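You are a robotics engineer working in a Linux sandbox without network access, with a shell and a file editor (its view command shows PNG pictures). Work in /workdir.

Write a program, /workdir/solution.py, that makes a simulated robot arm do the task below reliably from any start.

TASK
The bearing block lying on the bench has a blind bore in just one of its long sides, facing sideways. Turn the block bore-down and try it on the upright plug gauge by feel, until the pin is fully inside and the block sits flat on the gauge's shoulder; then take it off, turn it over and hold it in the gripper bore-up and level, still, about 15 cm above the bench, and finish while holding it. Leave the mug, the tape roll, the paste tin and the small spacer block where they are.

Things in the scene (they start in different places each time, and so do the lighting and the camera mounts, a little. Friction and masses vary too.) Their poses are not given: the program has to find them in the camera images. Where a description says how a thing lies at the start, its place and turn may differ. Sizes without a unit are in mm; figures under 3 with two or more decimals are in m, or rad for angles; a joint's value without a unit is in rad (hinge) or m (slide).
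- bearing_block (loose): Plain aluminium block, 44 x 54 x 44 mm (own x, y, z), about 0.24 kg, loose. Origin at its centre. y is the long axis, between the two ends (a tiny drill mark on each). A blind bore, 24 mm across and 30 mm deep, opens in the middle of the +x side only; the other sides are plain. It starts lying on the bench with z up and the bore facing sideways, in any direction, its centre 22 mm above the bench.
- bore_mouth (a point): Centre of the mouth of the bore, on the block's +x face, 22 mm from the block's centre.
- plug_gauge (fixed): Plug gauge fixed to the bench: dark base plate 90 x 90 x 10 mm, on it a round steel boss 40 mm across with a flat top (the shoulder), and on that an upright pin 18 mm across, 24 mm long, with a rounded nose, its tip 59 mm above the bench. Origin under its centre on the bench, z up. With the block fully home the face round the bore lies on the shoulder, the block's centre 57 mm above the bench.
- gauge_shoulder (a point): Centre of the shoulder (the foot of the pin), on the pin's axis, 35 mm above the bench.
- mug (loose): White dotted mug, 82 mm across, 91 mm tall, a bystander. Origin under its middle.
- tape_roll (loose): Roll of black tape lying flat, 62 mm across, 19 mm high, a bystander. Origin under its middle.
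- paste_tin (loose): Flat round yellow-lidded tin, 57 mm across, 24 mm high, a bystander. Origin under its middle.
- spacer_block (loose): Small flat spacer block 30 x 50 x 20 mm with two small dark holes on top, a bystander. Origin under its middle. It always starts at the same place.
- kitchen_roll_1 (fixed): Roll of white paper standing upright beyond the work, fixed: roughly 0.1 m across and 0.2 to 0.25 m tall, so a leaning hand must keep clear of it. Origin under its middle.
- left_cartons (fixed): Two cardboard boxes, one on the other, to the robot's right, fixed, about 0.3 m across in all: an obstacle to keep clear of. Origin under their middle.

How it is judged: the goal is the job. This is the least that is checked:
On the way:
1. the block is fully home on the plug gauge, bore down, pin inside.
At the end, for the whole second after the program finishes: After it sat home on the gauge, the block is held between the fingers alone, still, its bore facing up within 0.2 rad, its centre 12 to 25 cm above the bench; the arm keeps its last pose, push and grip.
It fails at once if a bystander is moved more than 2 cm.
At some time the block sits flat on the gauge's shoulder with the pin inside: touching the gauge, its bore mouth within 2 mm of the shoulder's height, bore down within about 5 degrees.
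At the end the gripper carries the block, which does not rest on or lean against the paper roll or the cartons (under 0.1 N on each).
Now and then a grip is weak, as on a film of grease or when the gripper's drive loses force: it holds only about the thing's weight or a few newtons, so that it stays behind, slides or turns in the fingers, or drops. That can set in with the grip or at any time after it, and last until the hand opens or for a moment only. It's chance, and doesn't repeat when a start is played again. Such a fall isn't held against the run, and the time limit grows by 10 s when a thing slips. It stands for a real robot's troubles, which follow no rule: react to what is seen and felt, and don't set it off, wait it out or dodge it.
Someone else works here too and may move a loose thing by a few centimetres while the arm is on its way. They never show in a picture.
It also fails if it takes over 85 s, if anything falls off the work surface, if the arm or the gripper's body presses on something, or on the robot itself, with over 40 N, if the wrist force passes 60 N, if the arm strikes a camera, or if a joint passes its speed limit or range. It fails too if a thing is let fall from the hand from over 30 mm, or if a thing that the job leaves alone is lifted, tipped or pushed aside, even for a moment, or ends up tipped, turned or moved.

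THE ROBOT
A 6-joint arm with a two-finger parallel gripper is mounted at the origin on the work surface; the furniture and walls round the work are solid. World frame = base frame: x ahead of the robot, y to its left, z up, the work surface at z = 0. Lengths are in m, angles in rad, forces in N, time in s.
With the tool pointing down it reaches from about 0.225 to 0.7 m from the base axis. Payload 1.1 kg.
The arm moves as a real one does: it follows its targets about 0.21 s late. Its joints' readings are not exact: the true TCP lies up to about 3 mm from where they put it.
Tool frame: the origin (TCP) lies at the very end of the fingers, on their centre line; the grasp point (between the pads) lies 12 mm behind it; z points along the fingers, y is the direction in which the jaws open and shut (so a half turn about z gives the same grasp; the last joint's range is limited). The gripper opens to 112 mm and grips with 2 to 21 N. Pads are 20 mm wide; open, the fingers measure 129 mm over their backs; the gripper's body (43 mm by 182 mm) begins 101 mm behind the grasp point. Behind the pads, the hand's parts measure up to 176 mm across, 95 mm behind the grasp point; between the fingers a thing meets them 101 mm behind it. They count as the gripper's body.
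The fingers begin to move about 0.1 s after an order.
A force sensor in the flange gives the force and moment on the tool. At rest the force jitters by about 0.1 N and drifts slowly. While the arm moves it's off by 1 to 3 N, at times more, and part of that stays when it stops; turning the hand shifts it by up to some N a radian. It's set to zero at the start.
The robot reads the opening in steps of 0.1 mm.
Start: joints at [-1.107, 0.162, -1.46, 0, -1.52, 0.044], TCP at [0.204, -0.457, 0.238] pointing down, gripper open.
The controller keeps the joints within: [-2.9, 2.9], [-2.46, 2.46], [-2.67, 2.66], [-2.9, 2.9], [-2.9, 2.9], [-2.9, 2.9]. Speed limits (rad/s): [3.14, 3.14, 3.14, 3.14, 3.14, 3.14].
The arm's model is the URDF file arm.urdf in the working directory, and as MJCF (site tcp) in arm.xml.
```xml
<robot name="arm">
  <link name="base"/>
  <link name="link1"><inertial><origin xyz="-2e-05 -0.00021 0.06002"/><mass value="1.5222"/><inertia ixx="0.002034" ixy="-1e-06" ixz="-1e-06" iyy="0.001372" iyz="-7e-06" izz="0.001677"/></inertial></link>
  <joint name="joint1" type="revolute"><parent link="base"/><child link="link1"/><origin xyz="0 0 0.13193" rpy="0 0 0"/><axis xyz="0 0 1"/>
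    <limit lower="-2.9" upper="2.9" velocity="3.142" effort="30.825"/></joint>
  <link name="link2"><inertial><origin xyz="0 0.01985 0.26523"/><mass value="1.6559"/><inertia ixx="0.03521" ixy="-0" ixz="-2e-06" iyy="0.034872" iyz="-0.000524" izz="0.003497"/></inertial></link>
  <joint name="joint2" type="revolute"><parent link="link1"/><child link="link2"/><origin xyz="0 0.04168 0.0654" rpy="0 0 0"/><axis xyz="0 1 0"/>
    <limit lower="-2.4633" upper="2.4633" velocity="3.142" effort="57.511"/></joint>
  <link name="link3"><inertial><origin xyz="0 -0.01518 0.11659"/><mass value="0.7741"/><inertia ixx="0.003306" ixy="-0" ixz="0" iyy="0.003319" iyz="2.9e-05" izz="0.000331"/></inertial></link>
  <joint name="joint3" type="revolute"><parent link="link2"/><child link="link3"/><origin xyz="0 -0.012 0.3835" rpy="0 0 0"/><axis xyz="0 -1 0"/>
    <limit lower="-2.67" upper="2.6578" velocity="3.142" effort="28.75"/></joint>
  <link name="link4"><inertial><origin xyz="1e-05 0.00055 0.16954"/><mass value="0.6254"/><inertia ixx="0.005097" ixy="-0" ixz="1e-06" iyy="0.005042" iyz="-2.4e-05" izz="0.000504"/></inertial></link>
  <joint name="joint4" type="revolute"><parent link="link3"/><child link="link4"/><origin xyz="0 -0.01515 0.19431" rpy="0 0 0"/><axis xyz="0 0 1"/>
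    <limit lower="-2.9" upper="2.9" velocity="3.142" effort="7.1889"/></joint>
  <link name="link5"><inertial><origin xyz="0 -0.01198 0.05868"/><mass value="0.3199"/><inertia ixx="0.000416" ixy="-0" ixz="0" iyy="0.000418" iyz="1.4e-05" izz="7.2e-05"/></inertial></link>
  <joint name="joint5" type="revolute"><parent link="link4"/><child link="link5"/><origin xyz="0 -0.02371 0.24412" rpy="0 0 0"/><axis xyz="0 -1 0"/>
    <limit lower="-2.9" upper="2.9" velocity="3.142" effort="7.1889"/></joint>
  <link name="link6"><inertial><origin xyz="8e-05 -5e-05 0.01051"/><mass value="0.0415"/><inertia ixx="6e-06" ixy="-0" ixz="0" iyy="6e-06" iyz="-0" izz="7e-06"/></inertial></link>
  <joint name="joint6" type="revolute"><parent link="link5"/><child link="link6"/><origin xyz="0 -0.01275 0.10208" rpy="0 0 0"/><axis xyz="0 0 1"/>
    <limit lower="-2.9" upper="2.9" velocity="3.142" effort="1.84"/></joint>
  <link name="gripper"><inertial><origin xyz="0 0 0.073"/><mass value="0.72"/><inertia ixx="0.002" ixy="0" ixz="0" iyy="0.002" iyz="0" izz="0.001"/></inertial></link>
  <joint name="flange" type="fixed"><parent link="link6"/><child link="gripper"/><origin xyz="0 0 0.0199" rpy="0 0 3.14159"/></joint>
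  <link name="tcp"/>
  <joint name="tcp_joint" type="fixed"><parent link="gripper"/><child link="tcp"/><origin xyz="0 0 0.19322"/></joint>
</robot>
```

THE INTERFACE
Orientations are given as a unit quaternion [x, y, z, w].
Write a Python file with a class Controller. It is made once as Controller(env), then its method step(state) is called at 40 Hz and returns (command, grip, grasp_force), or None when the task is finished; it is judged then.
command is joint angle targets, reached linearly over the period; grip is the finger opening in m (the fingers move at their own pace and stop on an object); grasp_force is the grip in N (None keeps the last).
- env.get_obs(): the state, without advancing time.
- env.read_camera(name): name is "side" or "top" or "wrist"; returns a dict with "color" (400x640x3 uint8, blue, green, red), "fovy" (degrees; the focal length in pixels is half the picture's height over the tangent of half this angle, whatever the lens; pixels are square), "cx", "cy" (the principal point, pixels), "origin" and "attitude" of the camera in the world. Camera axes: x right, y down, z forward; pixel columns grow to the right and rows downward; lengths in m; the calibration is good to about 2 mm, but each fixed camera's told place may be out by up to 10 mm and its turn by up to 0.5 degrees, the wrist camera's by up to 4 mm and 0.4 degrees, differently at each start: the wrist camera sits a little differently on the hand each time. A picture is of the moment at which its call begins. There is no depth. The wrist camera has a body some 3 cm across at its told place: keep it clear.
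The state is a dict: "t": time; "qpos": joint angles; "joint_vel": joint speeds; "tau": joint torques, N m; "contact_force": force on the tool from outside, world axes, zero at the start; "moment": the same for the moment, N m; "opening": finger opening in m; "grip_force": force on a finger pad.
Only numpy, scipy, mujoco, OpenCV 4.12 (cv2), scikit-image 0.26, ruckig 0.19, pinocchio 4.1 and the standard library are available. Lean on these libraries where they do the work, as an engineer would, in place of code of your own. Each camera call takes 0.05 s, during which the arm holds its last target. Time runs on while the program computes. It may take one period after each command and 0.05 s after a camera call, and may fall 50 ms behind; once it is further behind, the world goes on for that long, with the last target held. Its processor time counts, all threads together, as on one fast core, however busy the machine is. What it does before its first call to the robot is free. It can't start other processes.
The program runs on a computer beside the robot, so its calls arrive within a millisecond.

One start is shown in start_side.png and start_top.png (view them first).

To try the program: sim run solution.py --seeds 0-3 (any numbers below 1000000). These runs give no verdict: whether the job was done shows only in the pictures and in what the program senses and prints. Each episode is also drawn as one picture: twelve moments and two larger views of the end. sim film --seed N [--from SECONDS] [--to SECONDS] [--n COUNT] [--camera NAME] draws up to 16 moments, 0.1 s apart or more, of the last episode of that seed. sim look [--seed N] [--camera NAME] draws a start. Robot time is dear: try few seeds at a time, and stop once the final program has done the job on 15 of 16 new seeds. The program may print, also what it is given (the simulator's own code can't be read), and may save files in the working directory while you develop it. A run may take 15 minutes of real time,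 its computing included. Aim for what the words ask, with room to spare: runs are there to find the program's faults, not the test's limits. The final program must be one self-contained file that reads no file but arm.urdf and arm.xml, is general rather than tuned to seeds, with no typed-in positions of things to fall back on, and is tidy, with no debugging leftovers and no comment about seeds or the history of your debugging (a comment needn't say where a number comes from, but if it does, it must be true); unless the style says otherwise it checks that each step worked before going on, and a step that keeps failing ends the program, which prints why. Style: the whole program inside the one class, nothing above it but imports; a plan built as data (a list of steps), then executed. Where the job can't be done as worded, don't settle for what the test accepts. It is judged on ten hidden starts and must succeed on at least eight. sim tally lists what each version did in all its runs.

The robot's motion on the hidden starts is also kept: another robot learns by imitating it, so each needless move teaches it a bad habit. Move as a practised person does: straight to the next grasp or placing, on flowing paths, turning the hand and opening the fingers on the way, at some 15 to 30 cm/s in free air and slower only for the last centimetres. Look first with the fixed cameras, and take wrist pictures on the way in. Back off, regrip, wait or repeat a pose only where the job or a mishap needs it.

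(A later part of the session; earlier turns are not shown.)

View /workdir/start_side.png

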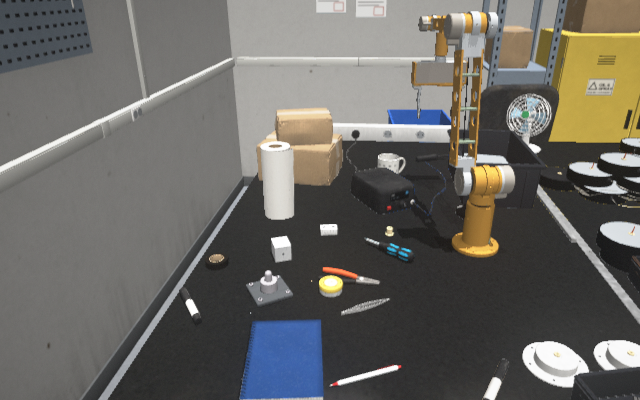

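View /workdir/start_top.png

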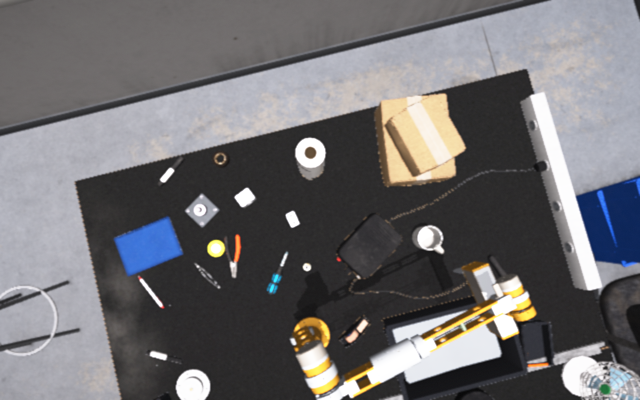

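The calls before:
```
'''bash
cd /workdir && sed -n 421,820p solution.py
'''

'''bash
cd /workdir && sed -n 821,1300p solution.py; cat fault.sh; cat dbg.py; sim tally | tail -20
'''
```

```text
        if height is None or abs(height - self.HOME_Z) > 0.006:
            self.misses, self.gauge_variance = self.misses + 1, 0.012 ** 2
            self.firm = height is not None and self.misses < 2
            yield from self.carry(0)
            raise self.Mishap("the shoulder was not felt" if height is None else "the block stopped short")
        yield from self.carry(0)
        if self.compose(self.hand(), self.held)[1][2, 0] > -np.cos(0.06):
            self.firm = False
            raise self.Mishap("the block does not sit flat")
        self.gauged = True

    def turn_over(self):
        """Lift the block straight off and turn it bore-up."""
        route = self.choose_display(self.held, self.q)
        if route is None:
            self.firm = False
            raise self.Mishap("the block can't be turned over in this grip")
        self.follow(route)
        while self.time_left() > 0.3:
            yield from self.carry(0.5)

    def hold(self):
        """Come to rest and check that the block is still firm in the hand, bore-up and level."""
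        yield from self.carry(self.time_left() + 2 * self.LAG)
        if self.clock - self.firm_at > 2 * self.PERIOD:
            self.firm = False
            raise self.Mishap("the grip has gone weak")
        if self.compose(self.hand(), self.held)[1][2, 0] < np.cos(0.1):
            raise self.Mishap("the bore is not level")
        self.finished = True
        print(f"{self.state['t']:.1f} s: the block went home on the gauge and is held bore-up.")

    def lay_down(self):
        """Carry the block to a bare spot and lower it to the bench."""
        self.firm = False
        q = self.choose_rest(self.held, self.q)
        if q is None:
            raise self.Mishap("there is no clear way to lay the block down")
        self.follow(self.rest_route(q, self.held, self.q))
        planned = self.held[1]
        while self.time_left() > 0.3:
            yield from self.carry(min(0.4, self.time_left() - 0.28))
            if self.angle(self.held[1], planned) > 0.3:
                raise self.Mishap("the block has turned in the fingers")
        yield from self.lower(np.abs(self.forward(q)[1] @ self.held[1])[2] @ self.BLOCK, 0.0, patience=0.0)

    def put_back(self):
        """Lower a block that is poorly held straight onto the gauge."""
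        yield from self.carry(self.time_left())
        yield from self.lower(self.HOME_Z, self.TOUCH_Z, patience=1.0)
        yield from self.carry(0)
        if not self.on_gauge(self.compose(self.hand(), self.held)):
            self.misses += 1
            raise self.Mishap("the block stopped short")

    def release(self):
        """Open the fingers round the block where it stands."""
        place, turn = self.compose(self.hand(), self.held)
        pressing = self.hand()[0][2] - self.goal()[2]
        self.push(self.parallel(self.q, self.UP * np.clip(pressing, 0, 0.01)), 0.1)
        self.opening, self.held = self.width + 2 * self.FINGER_ROOM, None
        self.blind_looks = self.misses = 0
        up = turn[:, np.abs(turn[2]).argmax()]
        flat = Rotation.align_vectors([self.UP], [up * np.sign(up[2])])[0].as_matrix() @ turn
        height = self.HOME_Z if self.on_gauge((place, turn)) else np.abs(flat[2]) @ self.BLOCK
        self.block = (np.r_[place[:2], height], flat)
        if self.angle(flat, turn) > 0.4:
            self.lose_block(place)
        yield from self.wait(0.3)
        if self.state["opening"] < self.width + 0.002:
            raise self.Mishap("the fingers did not open")

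    def find_block(self):
        """Look for a block that has got away, while moving to a view of its last place."""
        place = np.r_[self.last_place[:2], self.BLOCK[2]]
        self.follow(self.choose_viewpoint(place, self.UP) or self.way_out())
        self.opening = max(self.state["opening"], 0.08)
        yield from self.wait(0.5)
        while self.time_left() > 0:
            if self.recognise((yield from self.glance("wrist")), [place], 0.85):
                return
            yield from self.wait(0.4)
        around = [place + [*offset, 0] for offset in itertools.product((-0.12, 0, 0.12), repeat=2)]
        if self.recognise(self.picture("wrist"), around, 0.7):
            return
        sightings = (self.locate_anywhere(self.picture("top"), [place], 0.5, self.STANCES),
                     self.locate_anywhere(self.picture("side"), around, 0.08, self.STANCES))
        block, share = max(sightings, key=lambda sighting: sighting[1])
        self.last_place = block[0] if share > 0.8 else place * (1 - 0.1 / np.linalg.norm(place))
        raise self.Mishap("the block is not to be seen from here")

    # ------------------------------------------------------------------ parts of steps

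    def wait(self, seconds):
        end = self.clock + seconds
        while self.clock < end:
            yield

    def glance(self, name):
        """Take a picture on the move; the arm holds its target meanwhile, so that is set a little ahead."""
        self.lead = self.PERIOD
        yield
        return self.picture(name)

    def come_near(self):
        """Move on until the block is near enough for the wrist camera."""
        while np.linalg.norm((self.hand()[0] - self.block[0])[:2]) > 0.45 and self.time_left() > 0.6:
            yield

    def felt(self, samples=8):
        return np.mean(list(self.forces)[-samples:], 0)

    def lose_block(self, place):
        self.block, self.held, self.last_place, self.blind_looks = None, None, place, 0

    def feel_grip(self):
        if self.state["opening"] < self.width - 0.004:
            self.lose_block(self.compose(self.hand(), self.held)[0])
            raise self.Mishap("the block has left the fingers")
        if self.state["grip_force"] > 0.8 * self.GRIP_FORCE:
            self.firm_at = self.clock
        elif self.firm and self.clock - self.firm_at > 0.25:
            self.firm = False
            raise self.Mishap("the grip has gone weak")

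    def carry(self, seconds):
        """Move on with the block for a while, feeling the grip; then look at the block and the gauge."""
        for _ in self.wait(seconds):
            yield
            self.feel_grip()
        view = yield from self.glance("wrist")
        self.feel_grip()
        x = self.locate_in_hand(view, self.held_look or self.held)
        eye = (self.mount[0] - self.held[0]) @ self.held[1]
        two_sides = np.sort(np.abs(eye) - self.BLOCK)[1] > 0.025  # one side alone hardly shows a turn
        turned = x is not None and abs(x[2]) / 0.03 > (0.08 if two_sides else 0.25)
        if x is not None and self.held_look is None:
            self.held_look = self.slipped(self.held, x)
            if turned or np.hypot(*x[:2]) > 0.007:
                self.held = self.held_look
        elif turned or (x is not None and np.hypot(*x[:2]) > (0.004 if two_sides else 0.007)):
            self.held, self.held_look = self.slipped(self.held, x), self.slipped(self.held_look, x)
            if self.firm:
                self.firm = False
                raise self.Mishap("the block has slipped in the fingers")
        if not self.gauged:
            self.paint(view.hidden, self.project(view, self.transform(
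                self.compose(view.hand, self.held), self.corners(self.BLOCK + 0.002))), 1)
            self.observe_gauge(view)

    def lower(self, floor, wary, patience):
        """Lower the block until it bears on something, and return its centre's height then.

        The centre should stop at `floor`; from the height `wary` down it may touch things.
        If it is held up higher, it gives way sideways for `patience` seconds.
        Returns None if nothing is felt even below the floor.
        """
        tare, speed, held_up = None, 0.0, 0.0
        while True:
            self.feel_grip()
            height = self.compose(self.hand(), self.held)[0][2]
            ordered = self.goal()[2] + (self.forward(self.q)[1] @ self.held[0])[2]
            if tare is None and height < max(wary, floor + 0.009):
                tare = self.felt(5)
            force = np.zeros(3) if tare is None else self.felt(2) - tare
            held_up = held_up + self.PERIOD if force[2] > 3.5 else 0.0
            if held_up > (self.PERIOD if height < floor + 0.006 else patience):
                return height
            if height < floor - 0.006:
                return None
            wanted = np.interp(ordered, (floor, floor + 0.008, floor + 0.026, floor + 0.034), (0.018, 0.04, 0.04, 0.07))
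            speed += np.clip(wanted * np.clip((5 - force[2]) / 3, -0.2, 1) - speed, -0.02, 0.012)
            sideways = np.linalg.norm(force[:2])
            give = force[:2] / max(sideways, 1e-6) * np.clip((sideways - 1.5) * 0.005, 0, 0.015)
            self.base = self.base + self.parallel(self.q, np.r_[give, -speed] * self.PERIOD)
            yield

    def recognise(self, view, places, least_share):
        """Take up a lost block, if a wrist picture shows it on the gauge or near one of the places."""
        places = [place for place in places if self.in_sight(view, place + self.corners(self.BLOCK)).mean() > 0.4]
        block, share = self.locate_anywhere(view, places, 0.07, self.STANCES, tries=min(len(places), 3))
        if 0.3 < share < 0.9:
            tilted, tilted_share = self.locate_tilted(view, block)
            if tilted_share > share + 0.12:
                block, share = tilted, tilted_share
        home = (self.gauge[0] + self.UP * self.HOME_Z, self.turn([0, np.pi / 2, 0]))
        seated, seated_share = self.locate_block(view, self.spun(home, np.arange(12) * np.pi / 12), 0.005)
        if self.on_gauge(seated) and seated_share > max(least_share - 0.2, share - 0.15):
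            self.block, self.odds = seated, np.array([10.0, -1e3, -1e3, -1e3])
        elif share < least_share:
            return False
        elif self.stayed_put(block):
            self.block = (block[0], self.last_stand[1])
        else:
            self.block, self.odds = block, self.face_evidence(view, block)
            self.read_sides(self.picture("side"))
        self.block_seen = self.clock
        return True

    def stayed_put(self, block):
        """Whether the block still stands as it did before it was gripped."""
        return self.last_stand is not None and np.linalg.norm(block[0] - self.last_stand[0]) < 0.01 \
            and abs(block[1][:, 1] @ self.last_stand[1][:, 1]) > 0.97

    def read_sides(self, view):
        """Weigh what a fixed camera shows of the block's sides; returns where it sees the block."""
        pose, share = self.locate_block(view, self.spun(self.block, (-0.15, 0, 0.15)), 0.05)
        if share < 0.6:
            return None
        self.odds += self.face_evidence(view, pose)
        return pose[0]

    def observe(self):
        """Take a wrist picture and update the block, its bore and the gauge from it."""
        view = yield from self.glance("wrist")
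        if self.mount_share < 1 and view.opening > 0.07:
            self.calibrate_mount(view)
        self.observe_gauge(view)
        if self.in_sight(view, self.transform(self.block, self.corners(self.BLOCK))).mean() < 0.3:
            return
        radius = 0.008 if self.on_gauge(self.block) else 0.075
        pose, share = self.locate_block(view, self.spun(self.block, np.arange(-5, 6) * 0.25), radius)
        if share < 0.6:
            return
        change, spin = pose[0] - self.block[0], np.arcsin((pose[1] @ self.block[1].T)[1, 0])
        self.odds = np.minimum(self.odds + self.face_evidence(view, pose), 10)
        if np.linalg.norm(change) < 0.003 and abs(spin) < 0.06 and self.clock - self.block_seen < 1:
            pose = self.slide(self.block, [*change[:2] * 0.6, spin * 0.5 * 0.05])
        first = self.block_seen == -np.inf
        self.block, self.block_seen = pose, self.clock
        if first and self.gauge_variance > 0.003 ** 2 and self.side_place is not None:
            # The change is the top camera's error, but for what the side camera saw the block move.
            yield from self.wait(0.1)
            place = self.read_sides((yield from self.glance("side")))
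            if place is not None and np.linalg.norm(change - place + self.side_place) < 0.025:
                self.move_world(change - place + self.side_place, self.variance(view, pose[0], share) + 0.003 ** 2)

    def observe_gauge(self, view):
        """Refine the gauge's place; near, full views count the most."""
        if self.in_sight(view, self.transform(self.gauge, self.gauge_rims[:, 0])).mean() < 0.28 \
                or (self.block is not None and self.on_gauge(self.block)):
            return
        pose, score, share = self.locate_gauge(view, [self.gauge], min(0.008 + 3 * self.gauge_variance ** 0.5, 0.03))
        if score > 0.6 and share > 0.15:
            self.gauge = (self.gauge[0], pose[1] if share > 0.5 else self.gauge[1])
            self.move_world(pose[0] - self.gauge[0], self.variance(view, pose[0], share))

    # ------------------------------------------------------------------ routes

    def resting_joints(self):
        return self.joints(self.goal(self.halted()), self.q)

    def way_out(self):
        """The leg, if one is needed, that draws the hand back from the block or from a tight place."""
        q = self.resting_joints()
        place, turn = self.forward(q)
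        near = np.r_[self.last_place[:2], 0.04] if self.block is None else self.block[0]
        if np.linalg.norm(place - near) < 0.05:
            shifts = (-0.06 * turn[:, 2] + 0.015 * self.UP, 0.06 * self.UP)
        elif self.intrusion(q, self.opening) > 0 or (self.block is None and place[2] < 0.18):
            shifts = (0.06 * self.UP,)
        else:
            return []
        return [(back, 0.18, 0.0) for shift in shifts if (back := self.shifted(q, shift)) is not None][:1]

    def approach(self, q, held):
        """The route to a grip, its last leg straight along the fingers, or from above if they are level."""
        opening, fingers = self.grip_opening(held) + 2 * self.FINGER_ROOM, self.forward(q)[1][:, 2]
        way_in = -0.09 * fingers if fingers[2] < -0.5 else 0.06 * self.UP - 0.03 * fingers
        stand_off = self.shifted(q, way_in)
        return None if stand_off is None else self.route(self.way_out(), stand_off, [(q, 0.15, 0.55)], opening)

    def gauge_route(self, seat, held, start):
        lift = self.shifted(start, self.UP * (self.CARRY_Z - self.forward(start)[0][2]))
        hover = self.shifted(seat, self.UP * (self.HOVER_Z - self.HOME_Z))
        if lift is None or hover is None:
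            return None
        return self.route([(lift, 0.2, 0.0)], hover, [], self.grip_opening(held), held, start)

    def rest_route(self, rest, held, start):
        over_pin = np.linalg.norm((self.forward(start)[0] - self.gauge[0])[:2]) < 0.04
        for height in (0.05, self.CARRY_Z)[int(over_pin):]:
            rise = height - self.forward(start)[0][2]
            lift = self.shifted(start, self.UP * max(rise, 0))
            above = self.shifted(rest, self.UP * (height - self.forward(rest)[0][2]))
            if lift is not None and above is not None:
                route = self.route([(lift, 0.2, 0.0)], above, [(rest, 0.18, 0.5)], self.grip_opening(held), held, start)
                if route is not None:
                    return route
        return None

    def route(self, first, target, last, opening, held=None, start=None, bows=BOWS):
        """Legs (joints, speed, seconds of overlap with the leg before) that are clear, or None.

        Between the first and last legs the hand goes straight to `target`, or else in a bow.
        """
        strokes = self.halted() if start is None else [self.standing(self.coordinates(start) - self.base)]
        start = self.q if start is None else start
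        origin, end = self.coordinates(first[-1][0] if first else start), self.coordinates(target)
        inwards = -np.r_[end[:2], 0] / np.linalg.norm(end[:2])
        if self.intrusion(target, opening, held) > 0:
            return None
        for up, towards, share in bows:
            legs = [(target, 0.27, 0.45 if first else 0.0)]
            if share:
                bow = origin + share * (end - origin) + np.r_[up * self.UP + towards * inwards, 0, 0, 0]
                legs = [(self.joints(bow, start + share * (target - start)), *legs[0][1:]), (target, 0.27, 0.6)]
            path = self.extended(strokes, first + legs + last)
            clear_from = path[len(strokes) + 1].start + 0.15 if first else self.clock
            if self.is_clear(path, clear_from, start, opening, held):
                return first + legs + last
        return None

    def is_clear(self, strokes, begin, q, opening, held):
        """Whether a path is in reach and free from the time `begin`, before which it draws straight clear."""
        for time in np.arange(begin, self.clock + self.time_left(strokes), 0.08):
            x = self.path_at(strokes, time)
            q = self.joints(x, q)
            if np.linalg.norm(self.forward(q)[0] - x[:3]) > 0.002 \
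                    or self.intrusion(q, opening, held, self.block if held is None else None) > 0.001:
                return False
        return True

    # ------------------------------------------------------------------ motion
    # The ordered path is a sum of smooth straight strokes that overlap in time. Its coordinates
    # are the grasp point and the three wrist angles, which pass wrist singularities untroubled.

    def stroke(self, change, speed, start):
        length = max(np.linalg.norm(change[:3]) / speed, *np.abs(change[3:]) / self.WRIST_SPEED, 1e-4)
        order = ruckig.InputParameter(1)
        order.target_position = [length]
        return SimpleNamespace(start=start, rate=change / length, profile=self.profile(order))

    def standing(self, change):
        return self.stroke(change, 1.0, -1e3)

    def profile(self, order):
        order.max_velocity, order.max_acceleration, order.max_jerk = [1.0], [3.0], [15.0]
        profile = ruckig.Trajectory(1)
        self.ruckig.calculate(order, profile)
        return profile

    def path_at(self, strokes, time):
        return self.base + sum(s.rate * s.profile.at_time(min(max(time - s.start, 0), s.profile.duration))[0][0]
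                               for s in strokes)

    def goal(self, strokes=None):
        return self.path_at(self.strokes if strokes is None else strokes, np.inf)

    def time_left(self, strokes=None):
        strokes = self.strokes if strokes is None else strokes
        return max([s.start + s.profile.duration - self.clock for s in strokes], default=0.0)

    def extended(self, strokes, legs):
        strokes, end = list(strokes), self.clock
        for q, speed, overlap in legs:
            start = max(end - overlap, self.clock)
            strokes.append(self.stroke(self.coordinates(q) - self.goal(strokes), speed, start))
            end = start + strokes[-1].profile.duration
        return strokes

    def halted(self):
        """The strokes as they would be if the motion were braked now."""
        done, braking = np.zeros(6), []
        for s in self.strokes:
            if self.clock >= s.start + s.profile.duration:
                done += s.rate * s.profile.at_time(s.profile.duration)[0][0]
            elif self.clock > s.start:
                order = ruckig.InputParameter(1)
                order.control_interface = ruckig.ControlInterface.Velocity
                order.current_position, order.current_velocity, order.current_acceleration = \
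                    s.profile.at_time(self.clock - s.start)
                braking.append(SimpleNamespace(start=self.clock, rate=s.rate, profile=self.profile(order)))
        return [self.standing(done)] + braking

    def halt(self):
        self.strokes = self.halted()

    def follow(self, legs):
        self.strokes = self.extended(self.halted(), legs)

    def push(self, change, speed):
        self.strokes.append(self.stroke(change, speed, self.clock))

    # ------------------------------------------------------------------ kinematics

    def forward(self, q):
        self.arm_data.qpos[:] = q
        mujoco.mj_kinematics(self.arm, self.arm_data)
        turn = self.arm_data.site_xmat[0].reshape(3, 3).copy()
        return self.arm_data.site_xpos[0] - self.GRASP_DEPTH * turn[:, 2], turn

    def hand(self):
        return self.forward(self.state["qpos"])

    def jacobian(self, q):
        """The hand's pose and its Jacobian."""
        pose, rows = self.forward(q), np.zeros((6, 6))
        mujoco.mj_comPos(self.arm, self.arm_data)
        mujoco.mj_jac(self.arm, self.arm_data, rows[:3], rows[3:], pose[0], self.arm.nbody - 1)
```

```text
        return pose, rows

    def coordinates(self, q):
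        return np.r_[self.forward(q)[0], q[3:]]

    def joints(self, x, near):
        """The joint angles for path coordinates."""
        q = np.r_[near[:3], x[3:]]
        for _ in range(8):
            (place, _), rows = self.jacobian(q)
            if np.abs(x[:3] - place).max() < 2e-5:
                break
            q[:3] += np.linalg.solve(rows[:3, :3], x[:3] - place).clip(-0.3, 0.3)
        return q.clip(-self.JOINT_LIMIT - 0.02, self.JOINT_LIMIT + 0.02)

    def parallel(self, q, shift):
        """The change of path coordinates for a small shift of the hand without turning."""
        return np.r_[shift, np.linalg.lstsq(self.jacobian(q)[1], np.r_[shift, 0, 0, 0], rcond=0.01)[0][3:]]

    def shifted(self, q, shift):
        place, turn = self.forward(q)
        moved = self.inverse((place + shift, turn), q)
        return moved if moved is not None and np.abs(moved - q).max() < 0.8 else None

    def first_guess(self, pose):
        """Elbow-up joint angles for a pose, leaving out the arm's sideways offsets."""
        links = self.arm.body_pos[1:, 2]
        upper, fore = links[2], links[3] + links[4]
        wrist = pose[0] - (links[5] + links[6] + self.arm.site_pos[0, 2] - self.GRASP_DEPTH) * pose[1][:, 2]
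        out, up = np.hypot(*wrist[:2]), wrist[2] - links[0] - links[1]
        bend = np.arccos(np.clip((out ** 2 + up ** 2 - upper ** 2 - fore ** 2) / (2 * upper * fore), -1, 1))
        lean = np.arctan2(out, up) - np.arctan2(fore * np.sin(bend), upper + fore * np.cos(bend))
        q = np.array([np.arctan2(wrist[1], wrist[0]), lean, -bend, 0, 0, 0])
        rest = self.forward(q)[1].T @ pose[1]
        side = 1 if rest[0, 2] >= 0 else -1
        q[3:] = (np.arctan2(side * rest[1, 2], side * rest[0, 2]), side * np.arccos(np.clip(rest[2, 2], -1, 1)),
                 np.arctan2(side * rest[2, 1], -side * rest[2, 0]))
        return q

    def inverse(self, pose, near=None):
        """Joint angles within their limits for a hand pose, or None."""
        q = self.first_guess(pose) if near is None else near.copy()
        for _ in range(15):
            (place, turn), rows = self.jacobian(q)
            error = np.r_[pose[0] - place, cv2.Rodrigues(pose[1] @ turn.T)[0].ravel()]
            if np.abs(error).max() < 1e-4:
                q = (q + np.pi) % (2 * np.pi) - np.pi if near is None else q
                return q if np.all(np.abs(q) < self.JOINT_LIMIT - 0.04 * (near is None)) else None
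            change = np.linalg.solve(rows.T @ rows + 1e-5 * np.eye(6), rows.T @ error)
            q += change * min(1.0, 0.5 / np.abs(change).max())
        return None

    @staticmethod
    def effort(start, end):
        return np.abs(end - start) @ [1.5, 1.0, 1.0, 0.6, 0.6, 0.4]

    # ------------------------------------------------------------------ obstacles

    def build_world(self, top, roll):
        """Map the bare bench, and build a collision model of the padded arm and all that is in its way."""
        geom, spec = mujoco.mjtGeom, mujoco.MjSpec.from_file("arm.xml")
        arm = dict(contype=1, conaffinity=0)
        spec.body("link4").add_geom(type=geom.mjGEOM_CAPSULE, size=[0.05, 0, 0], fromto=[0, 0, 0, 0, 0, 0.2], **arm)
        spec.body("link5").add_geom(type=geom.mjGEOM_CAPSULE, size=[0.042, 0, 0], fromto=[0, 0.03, 0, 0, -0.03, 0], **arm)
        spec.body("link5").add_geom(type=geom.mjGEOM_CAPSULE, size=[0.042, 0, 0],
                                    fromto=[0, -0.013, 0, 0, -0.013, 0.11], **arm)
        hand, grasp = spec.body("gripper"), self.arm.site_pos[0] - self.GRASP_DEPTH * self.UP
        hand.add_geom(type=geom.mjGEOM_BOX, size=[0.035, 0.105, 0.052], pos=grasp - [0, 0, 0.135], **arm)
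        hand.add_geom(type=geom.mjGEOM_SPHERE, size=[0.032, 0, 0], pos=grasp + self.mount[0], **arm)
        for side in (-1, 1):
            finger = hand.add_body(pos=grasp)
            finger.add_joint(type=mujoco.mjtJoint.mjJNT_SLIDE, axis=[0, side, 0])
            finger.add_geom(type=geom.mjGEOM_BOX, size=[0.013, 0.006, 0.021], pos=[0, side * 0.006, -0.007], **arm)
            finger.add_geom(type=geom.mjGEOM_BOX, size=[0.017, 0.011, 0.035], pos=[0, side * 0.011, -0.06], **arm)
        for padding, contacts in ((0.002, dict(contype=2, conaffinity=0)), (0.006, dict(contype=0, conaffinity=1))):
            block = spec.worldbody.add_body()  # first as it is held, then as it stands in the arm's way
            block.add_freejoint()
            block.add_geom(type=geom.mjGEOM_BOX, size=self.BLOCK + padding, **contacts)
        scene = spec.worldbody.add_body(mocap=True)
        spec.worldbody.add_geom(type=geom.mjGEOM_PLANE, size=[1, 1, 1], contype=0, conaffinity=1)

        def obstacle(kind, place, half, heading=0.0):
            scene.add_geom(type=kind, size=half, pos=[*place[:2], 0], contype=0, conaffinity=3,
                           quat=[np.cos(heading / 2), 0, 0, np.sin(heading / 2)])

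        obstacle(geom.mjGEOM_CYLINDER, roll, [self.ROLL_RADIUS + 0.006, 0.25, 0])
        obstacle(geom.mjGEOM_BOX, self.gauge[0], self.PLATE * [1, 1, 2], np.arctan2(*self.gauge[1][1::-1, 0]))
        obstacle(geom.mjGEOM_CYLINDER, self.gauge[0], [self.BOSS_RADIUS, self.SHOULDER_Z, 0])
        obstacle(geom.mjGEOM_CYLINDER, self.gauge[0], [self.PIN_RADIUS + 0.003, self.PIN_TIP_Z + 0.004, 0])

        brightest = top.color.max(2)
        things = (brightest > np.percentile(brightest[::4, ::4], 20) + 50).astype(np.uint8)
        self.paint(things, self.project(top, self.transform(self.block, self.corners(self.BLOCK + 0.008))), 0)
        taken = things.copy()
        self.paint(things, self.project(top, self.transform(self.gauge, self.corners(self.PLATE + 0.008))), 0)
        self.paint(things, self.project(top, np.r_[[*roll[:2], 0] + self.circle(0.065, 0), roll + self.circle(0.065, 0)]), 0)
        hue, saturation, _ = cv2.split(cv2.cvtColor(top.color, cv2.COLOR_BGR2HSV))
        cardboard = things & (hue > 8) & (hue < 28) & (saturation > 45) & (saturation < 160)
        cardboard = cv2.morphologyEx(cardboard, cv2.MORPH_OPEN, np.ones((11, 11)))
        for mask, height, areas in ((things, 0.026, (12, 3500)), (cardboard, 0.28, (500, 15000))):
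            for contour in cv2.findContours(mask, cv2.RETR_LIST, cv2.CHAIN_APPROX_SIMPLE)[0]:
                points = self.unproject(top, contour[:, 0], height / 2)[:, :2]
                place, size, degrees = cv2.minAreaRect(points.astype(np.float32))
                if areas[0] < cv2.contourArea(contour) < areas[1] and 0.15 < np.hypot(*place) < 0.85 and place[0] > 0.1:
                    u, v = np.round(contour[:, 0].mean(0)).astype(int)
                    ring = not mask[v, u] and max(size) < 0.055  # of the black tape only the core shows
                    half = np.full(2, 0.031) if ring else np.array(size) / 2 + 0.001
                    obstacle(geom.mjGEOM_CYLINDER if ring else geom.mjGEOM_BOX, place,
                             [half[0], 0.02, 0] if ring else [*half, height], np.radians(degrees))
                    if ring:
                        self.paint(taken, self.project(top, [*place, 0] + self.circle(0.031, 0.01)), 1)
        self.top, self.room = top, cv2.distanceTransform(1 - taken, cv2.DIST_L2, 5) * top.origin[2] / top.focal
        self.world = spec.compile()
        self.world_data = mujoco.MjData(self.world)

    def move_world(self, error, variance):
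        """Shift all that the top camera has placed, by an error that the wrist camera has measured."""
        gain = self.gauge_variance / (self.gauge_variance + variance)
        self.gauge_variance *= 1 - gain
        shift = gain * error * [1, 1, 0]
        self.world_data.mocap_pos[0] += shift
        self.gauge = (self.gauge[0] + shift, self.gauge[1])
        if self.block is not None and self.block_seen == -np.inf:
            self.block = (self.block[0] + shift, self.block[1])

    def bare_spots(self, place, room):
        """Spots near a place with this much bare bench all round, nearest first and well apart."""
        grid = np.mgrid[-0.2:0.201:0.02, -0.2:0.201:0.02].reshape(2, -1).T
        spots = np.c_[place[:2] + grid, np.zeros(len(grid))]
        u, v = self.project(self.top, spots - self.world_data.mocap_pos[0]).T
        bare = map_coordinates(self.room, [v, u], order=1)
        reach = np.linalg.norm(spots, axis=1)
        detour = np.linalg.norm(grid, axis=1) + 0.3 * np.linalg.norm(spots - self.gauge[0], axis=1)
        cost = detour + 0.2 * reach + 6 * np.maximum(room - bare, 0)
        chosen = []
        for k in np.argsort(cost)[:80]:
            if 0.4 < reach[k] < 0.66 and all(np.linalg.norm(spots[k] - spot) > 0.05 for spot in chosen):
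                chosen.append(spots[k])
        return chosen

    def intrusion(self, q, opening, held=None, standing=None):
        """How deep the padded arm, and the block if it is held, reach into anything."""
        data, away = self.world_data, (self.UP * 5, np.eye(3))
        data.qpos[:6], data.qpos[6:8] = q, opening / 2
        carried = away if held is None else self.compose(self.forward(q), held)
        for qpos, (place, turn) in zip(data.qpos[8:].reshape(2, 7), (carried, standing or away)):
            qpos[:3] = place
            mujoco.mju_mat2Quat(qpos[3:], turn.ravel())
        mujoco.mj_kinematics(self.world, data)
        mujoco.mj_collision(self.world, data)
        return -min(data.contact.dist.min(initial=0.0), 0.0)

    # ------------------------------------------------------------------ pictures

    def picture(self, name):
        """Take a picture; for the wrist camera, add the hand's pose and the pixels it hides."""
        state = self.env.get_obs()
        shot = self.env.read_camera(name)
        view = SimpleNamespace(
            color=shot["color"], origin=np.array(shot["origin"]),
            gray=np.minimum.reduce(cv2.split(shot["color"])).astype(np.float32),  # coloured things turn dark
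            R=Rotation.from_quat(shot["attitude"]).as_matrix(),
            focal=len(shot["color"]) / 2 / np.tan(np.radians(shot["fovy"]) / 2),
            centre=np.array([shot["cx"], shot["cy"]]))
        view.hidden = np.zeros(view.gray.shape, np.uint8)
        if name == "wrist":
            view.hand = self.compose((view.origin, view.R), self.invert(self.mount))
            view.origin = view.origin + view.hand[1] @ self.mount_error
            view.opening = state["opening"]
            view.twist = self.jacobian(state["qpos"])[1] @ state["joint_vel"]
            for part in self.hand_shapes(view.opening):
                self.paint(view.hidden, self.project(view, self.transform(view.hand, part)), 1)
        return view

    @staticmethod
    def variance(view, place, share):
        """Of a place measured in a wrist picture: it grows with distance, hidden edges and motion blur."""
        speed = np.linalg.norm(view.twist[:3] + np.cross(view.twist[3:], place - view.hand[0]))
        return (0.003 * np.linalg.norm(view.origin - place) / share) ** 2 + (0.008 * speed) ** 2 + 0.001 ** 2

    def hand_shapes(self, opening):
        """Convex point sets, in the hand's frame, that cover the hand as its camera sees it."""
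        shapes = [self.corners([0.021, 0.095, 0.02]) - [0, 0, 0.121]]
        for side in (-1, 1):
            sections = [[[x, side * (opening / 2 + y), z] for x in (-half, half) for y in span]
                        for z, half, span in ((0.013, 0.011, (-0.001, 0.009)),
                                              (-0.025, 0.012, (-0.001, 0.011)),
                                              (-0.092, 0.014, (-0.001, 0.017)))]
            shapes += [np.vstack(sections[:2]), np.vstack(sections[1:]),
                       self.corners([0.019, 0.035, 0.006]) + [0, side * (opening / 2 + 0.034), -0.099]]
        return shapes

    @staticmethod
    def project(view, points):
        local = (points - view.origin) @ view.R
        return local[..., :2] / np.maximum(local[..., 2:], 0.01) * view.focal + view.centre

    @staticmethod
    def unproject(view, pixels, height):
        """The points at a given height that are seen at these pixels."""
        flat = (np.asarray(pixels, float) - view.centre) / view.focal
        rays = np.concatenate([flat, np.ones_like(flat[..., :1])], -1) @ view.R.T
        return view.origin + rays * (height - view.origin[2]) / rays[..., 2:]

    @staticmethod
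    def paint(image, pixels, value):
        hull = cv2.convexHull(np.round(pixels * 16).astype(np.int32))
        cv2.fillConvexPoly(image, hull, value, shift=4)

    def in_sight(self, view, points):
        """Which of the points are in the picture and not behind the hand."""
        u, v = np.round(self.project(view, points)).astype(int).T
        rows, columns = view.hidden.shape
        inside = (u > 3) & (u < columns - 4) & (v > 3) & (v < rows - 4)
        return inside & (view.hidden[v.clip(0, rows - 1), u.clip(0, columns - 1)] == 0)

    def search(self, view, poses, shapes, radius):
        """Correlate a sketch of a thing with the picture within `radius` of each pose.

        `shapes(pose)` gives the sketch as (convex point set, brightness) pairs. The poses
        share one place. Returns the best correlation and the pose moved to where it was met.
        """
        anchor = self.project(view, poses[0][0])
        per_metre = view.focal / max((poses[0][0] - view.origin) @ view.R[:, 2], 0.05)
        zoom = min(1.0, 500 / per_metre)
        sketches = [[((self.project(view, points) - anchor) * zoom, level)
                     for points, level in shapes(pose)] for pose in poses]
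        half = int(min(max(np.abs(px).max() for sketch in sketches for px, _ in sketch), 60)) + 3
        reach = int(radius * per_metre * zoom) + 1
        size = 2 * (half + reach) + 1
        warp = np.c_[np.eye(2) * zoom, half + reach - anchor * zoom]
        seen = cv2.warpAffine(np.float32(view.hidden == 0), warp, (size, size), flags=cv2.INTER_NEAREST)
        scene = cv2.warpAffine(cv2.GaussianBlur(view.gray, (0, 0), 0.4 / zoom), warp, (size, size))
        scene = (np.sqrt(scene) - 8) * seen
        best = (-1.0, poses[0])
        for (place, turn), sketch in zip(poses, sketches):
            template = np.zeros((3 * (2 * half + 1),) * 2, np.float32)
            for pixels, level in sketch:
                self.paint(template, (pixels + half) * 3 + 1, level)
            template = cv2.dilate(template, np.ones((3, 3)), iterations=int(zoom > 0.7))
            template = cv2.resize(template, None, fx=1 / 3, fy=1 / 3, interpolation=cv2.INTER_AREA)
            window = np.float32(cv2.dilate(template, np.ones((7, 7))) > 0)
            _, score, _, spot = cv2.minMaxLoc(self.correlate(scene, seen, template, window))
            if score > best[0]:
                pixel = anchor + (np.array(spot) - reach) / zoom
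                best = (score, (self.unproject(view, pixel, place[2]), turn))
        return best

    @staticmethod
    def correlate(scene, seen, template, window):
< truncated lines 251-300 >
...lve(slope.T * weight @ slope + prior,
                                         slope.T * weight @ offset + 0.6 * prior[-1])
            x += change[:-1]
        tolerance = max(1.0, 9e-4 * view.focal / np.linalg.norm(pose[0] - view.origin))
        return x, np.mean(found & (np.abs(offset - slope @ change) < tolerance))

    @staticmethod
    def edge(start, end, inner, count):
        """Outline rows for one straight edge."""
        start, end = np.array(start), np.array(end)
        rows = np.empty((count, 3, 3))
        rows[:, 0] = start + np.linspace(0.12, 0.88, count)[:, None] * (end - start)
        rows[:, 1], rows[:, 2] = (end - start) / np.linalg.norm(end - start), inner
        return rows

    def block_outline(self, view, pose, creases=False):
        """The block's silhouette from the camera and, if asked for, the edges inside it."""
        eye = (view.origin - pose[0]) @ pose[1]
        rows = []
        for axis, signs in itertools.product(range(3), itertools.product((-1, 1), repeat=2)):
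            middle = np.insert(signs, axis, 0) * self.BLOCK
            faces_seen = np.sum(np.sign(middle) * eye > self.BLOCK)
            if faces_seen == 1 or (creases and faces_seen == 2):
                half = np.eye(3)[axis] * self.BLOCK
                rows.append(self.edge(middle - half, middle + half, np.zeros(3), 10))
        return np.concatenate(rows)

    def block_sketch(self, pose):
        points = self.transform(pose, self.corners(self.BLOCK))
        return [(points, 0.7), (points[np.argsort(points[:, 2])[4:]], 1.0)]

    def gauge_outline(self):
        """The rims of the base plate's top and of the shoulder."""
        square = np.array([[1, 1, 2], [-1, 1, 2], [-1, -1, 2], [1, -1, 2]]) * self.PLATE
        rows = [self.edge(square[k - 1], square[k], square.mean(0), 9) for k in range(4)]
        rim = self.circle(self.BOSS_RADIUS, self.SHOULDER_Z)
        rows += [self.edge(rim[k - 1], rim[k], rim.mean(0), 2) for k in range(len(rim))]
        return np.concatenate(rows)

    def gauge_sketch(self, pose):
        shoulder = self.circle(self.BOSS_RADIUS, self.SHOULDER_Z)
        shapes = [(self.corners(self.PLATE * [1, 1, 0]) + 2 * self.PLATE * self.UP, 0.5), (shoulder, 1.0),
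                  (np.r_[self.circle(self.PIN_RADIUS, self.SHOULDER_Z),
                         self.circle(self.PIN_RADIUS, self.PIN_TIP_Z - 0.004)], 0.8)]
        return [(self.transform(pose, points), level) for points, level in shapes]

    def roll_sketch(self, pose):
        return [(pose[0] + self.circle(self.ROLL_RADIUS, 0), 1.0), (pose[0] + self.circle(0.018, 0), 0.3)]

    def slide(self, pose, x):
        """A pose moved over the bench: x holds the shift and the turn times 50 mm."""
        return pose[0] + [x[0], x[1], 0], self.turn(self.UP * x[2] / 0.05) @ pose[1]

    def spun(self, pose, angles):
        return [(pose[0], self.turn(self.UP * angle) @ pose[1]) for angle in angles]

    def locate_block(self, view, guesses, radius):
        """The standing block's pose near the guesses, and the share of its outline found."""
        _, rough = self.search(view, guesses, self.block_sketch, radius)
        x, share = self.fit_edges(view, lambda pose: self.block_outline(view, pose),
                                  lambda x: self.slide(rough, x), 3, (4, 2, 2), self.without_highlights(view))
        return self.slide(rough, x), share

    def locate_anywhere(self, view, places, radius, stances, tries=3):
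        """The block within `radius` of one of the places, in any heading and one of the stances."""
        turns, best = np.arange(12) * np.pi / 12, (None, 0.0)
        left = SimpleNamespace(**{**vars(view), "hidden": view.hidden.copy()})
        for _ in range(tries):
            _, (spot, _) = max((self.search(left, self.spun((np.r_[place[:2], self.BLOCK[2]], np.eye(3)), turns[::2]),
                                            self.block_sketch, radius) for place in places), key=lambda hit: hit[0])
            finds = [self.locate_block(view, self.spun((np.r_[spot[:2], np.abs(stance[2]) @ self.BLOCK], stance),
                                                       turns), 0.02) for stance in stances]
            best = max([best, *finds], key=lambda find: find[1])
            if best[1] > 0.85:
                break
            self.paint(left.hidden, self.project(view, spot + self.corners(self.BLOCK)), 1)
        return best

    def locate_tilted(self, view, flat):
        """Like locate_block, for a block near a flat pose that is propped up on something."""
        def place(x):
            turn = self.turn(np.array([x[3], x[4], x[2]]) / 0.03) @ flat[1]
            return np.r_[flat[0][:2] + x[:2], np.abs(turn[2]) @ self.BLOCK], turn

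        starts = [np.r_[0, 0, 0, 0.009 * np.cos(k * np.pi / 4), 0.009 * np.sin(k * np.pi / 4)] for k in range(8)]
        fits = [(self.fit_edges(view, lambda pose: self.block_outline(view, pose), lambda x: place(start + x), 5,
                                (8, 5, 3, 2), self.without_highlights(view)), start) for start in starts]
        (x, share), start = max(fits, key=lambda fit: fit[0][1])
        return place(start + x), share

    def locate_in_hand(self, view, guess):
        """How far the held block has slid and turned between the pads, or None if it can't be made out."""
        def fit(start):
            x, share = self.fit_edges(
                view, lambda pose: self.block_outline(view, pose, creases=True),
                lambda x: self.compose(view.hand, self.slipped(guess, start + x)), 3, (6, 3, 2), color, masked=False)
            return start + x, share

        color = view.color.astype(np.float32)
        x, share = fit(np.zeros(3))
        if share > 0.8:
            return x
        x, best_share = max(map(fit, self.SLIP_GUESSES), key=lambda found: found[1])
        return x if best_share > max(0.8, share + 0.2) else None

    def slipped(self, held, x):
        """A pose in the hand after a slip: x holds the slide on the pads and the turn times 30 mm."""
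        return held[0] + [x[0], 0, x[1]], self.turn([0, x[2] / 0.03, 0]) @ held[1]

    @staticmethod
    def without_highlights(view):
        """The picture clipped so that the block's dim sides stand out as much as its top."""
        return np.minimum(view.gray, 1.5 * np.percentile(view.gray[::8, ::8], 15) + 70)

    def locate_gauge(self, view, guesses, radius):
        """The gauge's pose near the guesses, how well it correlates, and the share of its outline found.

        The fit leaves its height a little free, which takes up an error in the camera's.
        """
        score, rough = self.search(view, guesses, self.gauge_sketch, radius)
        reach = max(3, round(0.004 * view.focal / np.linalg.norm(view.origin - rough[0])))
        x, share = self.fit_edges(view, lambda pose: self.gauge_rims,
                                  lambda x: self.slide((rough[0] + 0.15 * x[3] * self.UP, rough[1]), x),
                                  4, (reach, 3, 2))
        return self.slide(rough, x), score, share

    def calibrate_mount(self, view):
        """Correct the wrist camera's told place by where the fingertips appear."""
        rows = []
        for side in (-1, 1):
            strip = np.array([[0.010, side * (view.opening / 2 + y), z] for y, z in
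                              ((0.0027, 0.0), (0.0027, 0.012), (0.0077, 0.012), (0.008, 0.0))])
            rows += [self.edge(strip[k], strip[k + 1], strip.mean(0), 6) for k in range(3)]
        rows = np.concatenate(rows)
        place, turn = view.hand
        fits = [(self.fit_edges(view, lambda pose: rows, lambda x: (place + turn @ (start + x), turn),
                                3, (6, 3, 2), masked=False), start)
                for start in np.outer((-0.003, 0.003), (1, 0, 0))]
        (x, share), start = max(fits, key=lambda fit: fit[0][1])
        if share > max(0.8, self.mount_share) and np.linalg.norm(self.mount_error - start - x) < 0.009:
            self.mount_error, self.mount_share = self.mount_error - start - x, share
            view.origin = view.origin - turn @ (start + x)

    def face_evidence(self, view, pose):
        """Log odds, from one picture, that each long side (+x, +z, -x, -z) holds the bore.

        A plain side is even all over; the bore shows as shading within its mouth.
        """
        evidence = np.zeros(4)
        for k in range(4):
            place, turn = pose[0], pose[1] @ self.turn([0, -k * np.pi / 2, 0])
            middle, normal = place + turn[:, 0] * self.BLOCK[0], turn[:, 0]
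            sight = view.origin - middle
            slant = sight @ normal / np.linalg.norm(sight)
            shadowed = normal[2] > 0.7 and np.linalg.norm(sight) < 0.3
            if slant < 0.28 or shadowed:
                continue
            # Rows of samples cross the mouth from flank to flank, the way that is less foreshortened.
            spans = [np.linalg.norm(np.diff(self.project(view, middle + np.outer((-1, 1), turn[:, axis] * gap)), axis=0))
                     for axis, gap in ((1, 0.015), (2, 0.010))]
            along, across, flank = (1, 2, 0.019) if spans[0] > spans[1] else (2, 1, 0.0165)
            steps = np.r_[-flank - 0.001, -flank + 0.001, np.linspace(-0.01, 0.01, 11), flank - 0.001, flank + 0.001]
            points = middle + steps[:, None] * turn[:, along] + steps[2:-2, None, None] * turn[:, across]
            if self.in_sight(view, points.reshape(-1, 3)).mean() < 1:
                continue
            levels = map_coordinates(view.gray, self.project(view, points)[..., ::-1].transpose(2, 0, 1), order=1)
            left, right = levels[:, :2].mean(1, keepdims=True), levels[:, -2:].mean(1, keepdims=True)
            misfit = np.abs(levels - (left + right) / 2 - (right - left) * steps / (2 * flank))
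            uneven, shading = np.abs(right - left).mean(), np.percentile(misfit[:, 2:-2], 85)
            burnt_out = np.median(levels) > 250 and (normal[2] < 0.7 or slant > 0.92)
            if shading > max(8, 1.3 * uneven):
                evidence[k] = 5
            elif shading < 4 and not burnt_out:
                evidence[k] = -4
        return evidence

    # ------------------------------------------------------------------ geometry

    @staticmethod
    def turn(vector):
        return cv2.Rodrigues(np.asarray(vector, float))[0]
sed "s/^FAULT=None/FAULT=$2/" dev.py > fault.py; sim run fault.py --seeds $1 | grep -v "look_round'\|^1 run"


import pickle, time, os
_C = Controller
FAULT=None
class Controller(_C):
    def __init__(s, env):
        s.pics=[];s.log=[];s.notes=[];s.slow=[]
        rc=env.read_camera
        class E:
            def get_obs(e): return env.get_obs()
            def read_camera(e,n):
                o=env.get_obs();c=rc(n);s.pics.append(dict(c,name=n,obs=o,held=getattr(s,'held',None),block=getattr(s,'block',None),gauge=getattr(s,'gauge',None),me=getattr(s,'mount_error',None)));return c
        _C.__init__(s,E())
    def make_plan(s):
        t=time.process_time();p=_C.make_plan(s)
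        print(f"{s.state['t']:.2f} plan",[a[0].__name__ for a in p],f"{time.process_time()-t:.3f}s",np.round(s.odds), None if s.block is None else (s.block[0].round(3),s.block[1][:,0].round(2)));return p
    def locate_in_hand(s,v,g):
        x=_C.locate_in_hand(s,v,g);s.notes.append(None if x is None else (round(x[0]*1e3,1),round(x[1]*1e3,1),round(np.degrees(x[2]/.03),1)));return x
    def step(s,st):
        t=time.process_time()
        try: r=_C.step(s,st)
        except Exception:
            import traceback;print(traceback.format_exc());r=None
        t=time.process_time()-t
        if t>.06: s.slow.append((round(st['t'],1),round(t,2)))
        g=s.program.gi_yieldfrom
        name=g.__name__ if g else ''
        if FAULT and FAULT[0]=='aim':
            if name=='seat' and not hasattr(s,'over'): s.over=1;s.push(s.parallel(s.q,np.array([FAULT[1],FAULT[2],0])),.2)
        elif FAULT and r is not None:
            kind,phase,after=FAULT
            if name==phase and not hasattr(s,'t_ph'): s.t_ph=st['t']
            if hasattr(s,'t_ph') and st['t']>s.t_ph+after and not hasattr(s,'over'):
                if r[1]>0.01: s.over=1
                elif kind=='weak': r=(r[0],r[1],2.0)
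                elif st['t']<s.t_ph+after+kind: r=(r[0],s.width+0.002,r[2])
                elif kind==0: s.over=1
        s.log.append((st,r,g.__name__ if g else '',s.held))
        if r is None:
            k=len([f for f in os.listdir('data') if f.startswith('run')]);pickle.dump((s.pics,s.log),open(f'data/run{k}.pkl','wb'));print('saved',k,'slow',s.slow,'mount',(s.mount_error*1e3).round(1),'gw',round(s.gauge_variance**.5*1e3,1))
            print('inhand',' '.join('-' if n is None else '%.0f,%.0f,%.0f'%n for n in s.notes if n is None or max(map(abs,n))>2.4))
            import itertools as it
            print(' '.join(f"{k}@{next(g)[0]['t']:.1f}" for k,g in it.groupby(s.log,key=lambda l:l[2])))
            F=np.array([l[0]['contact_force'] for l in s.log if l[2]=='seat']);Z=np.array([s.forward(l[0]['qpos'])[0][2] for l in s.log if l[2]=='seat'])
            if len(F) and (Z<.086).any(): F=F-F[np.argmax(Z<.086)-4:][:5].mean(0);print('seat z',round(Z.min()*1e3,1),'side force on pin',np.linalg.norm(F[(Z<.086)&(Z>Z.min()+.001),:2],axis=1).max(initial=0).round(1))
        return r
versions 1-7: 19 runs
version 8, fault.py: 1 runs, on seeds 15; peak wrist force 10 N, highest fall 0 mm, largest shift of a thing to be left alone 0 mm
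version 9, fault.py: 1 runs, on seeds 16; peak wrist force 18 N, highest fall 0 mm, largest shift of a thing to be left alone 0 mm
version 10, fault.py: 1 runs, on seeds 16; peak wrist force 9 N, highest fall 0 mm, largest shift of a thing to be left alone 0 mm
version 11, fault.py: 1 runs, on seeds 17; peak wrist force 8 N, highest fall 0 mm, largest shift of a thing to be left alone 0 mm
version 12, fault.py: 1 runs, on seeds 18; peak wrist force 3 N, highest fall 53 mm, largest shift of a thing to be left alone 0 mm
version 13, fault.py: 1 runs, on seeds 19; peak wrist force 9 N, highest fall 0 mm, largest shift of a thing to be left alone 0 mm
version 14, fault.py: 1 runs, on seeds 18; peak wrist force 9 N, highest fall 41 mm, largest shift of a thing to be left alone 0 mm
version 15, fault.py: 3 runs, on seeds 20-22; peak wrist force 9 N, highest fall 85 mm, largest shift of a thing to be left alone 4 mm
version 16, dev.py: 4 runs, on seeds 22-25; peak wrist force 10 N, highest fall 0 mm, largest shift of a thing to be left alone 0 mm
version 17, fault.py: 1 runs, on seeds 23; peak wrist force 9 N, highest fall 0 mm, largest shift of a thing to be left alone 0 mm
version 18, fault.py: 1 runs, on seeds 24; peak wrist force 9 N, highest fall 0 mm, largest shift of a thing to be left alone 0 mm
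version 19, fault.py: 1 runs, on seeds 22; peak wrist force 7 N, highest fall 86 mm, largest shift of a thing to be left alone 0 mm
The program as it stands hasn't run.
```

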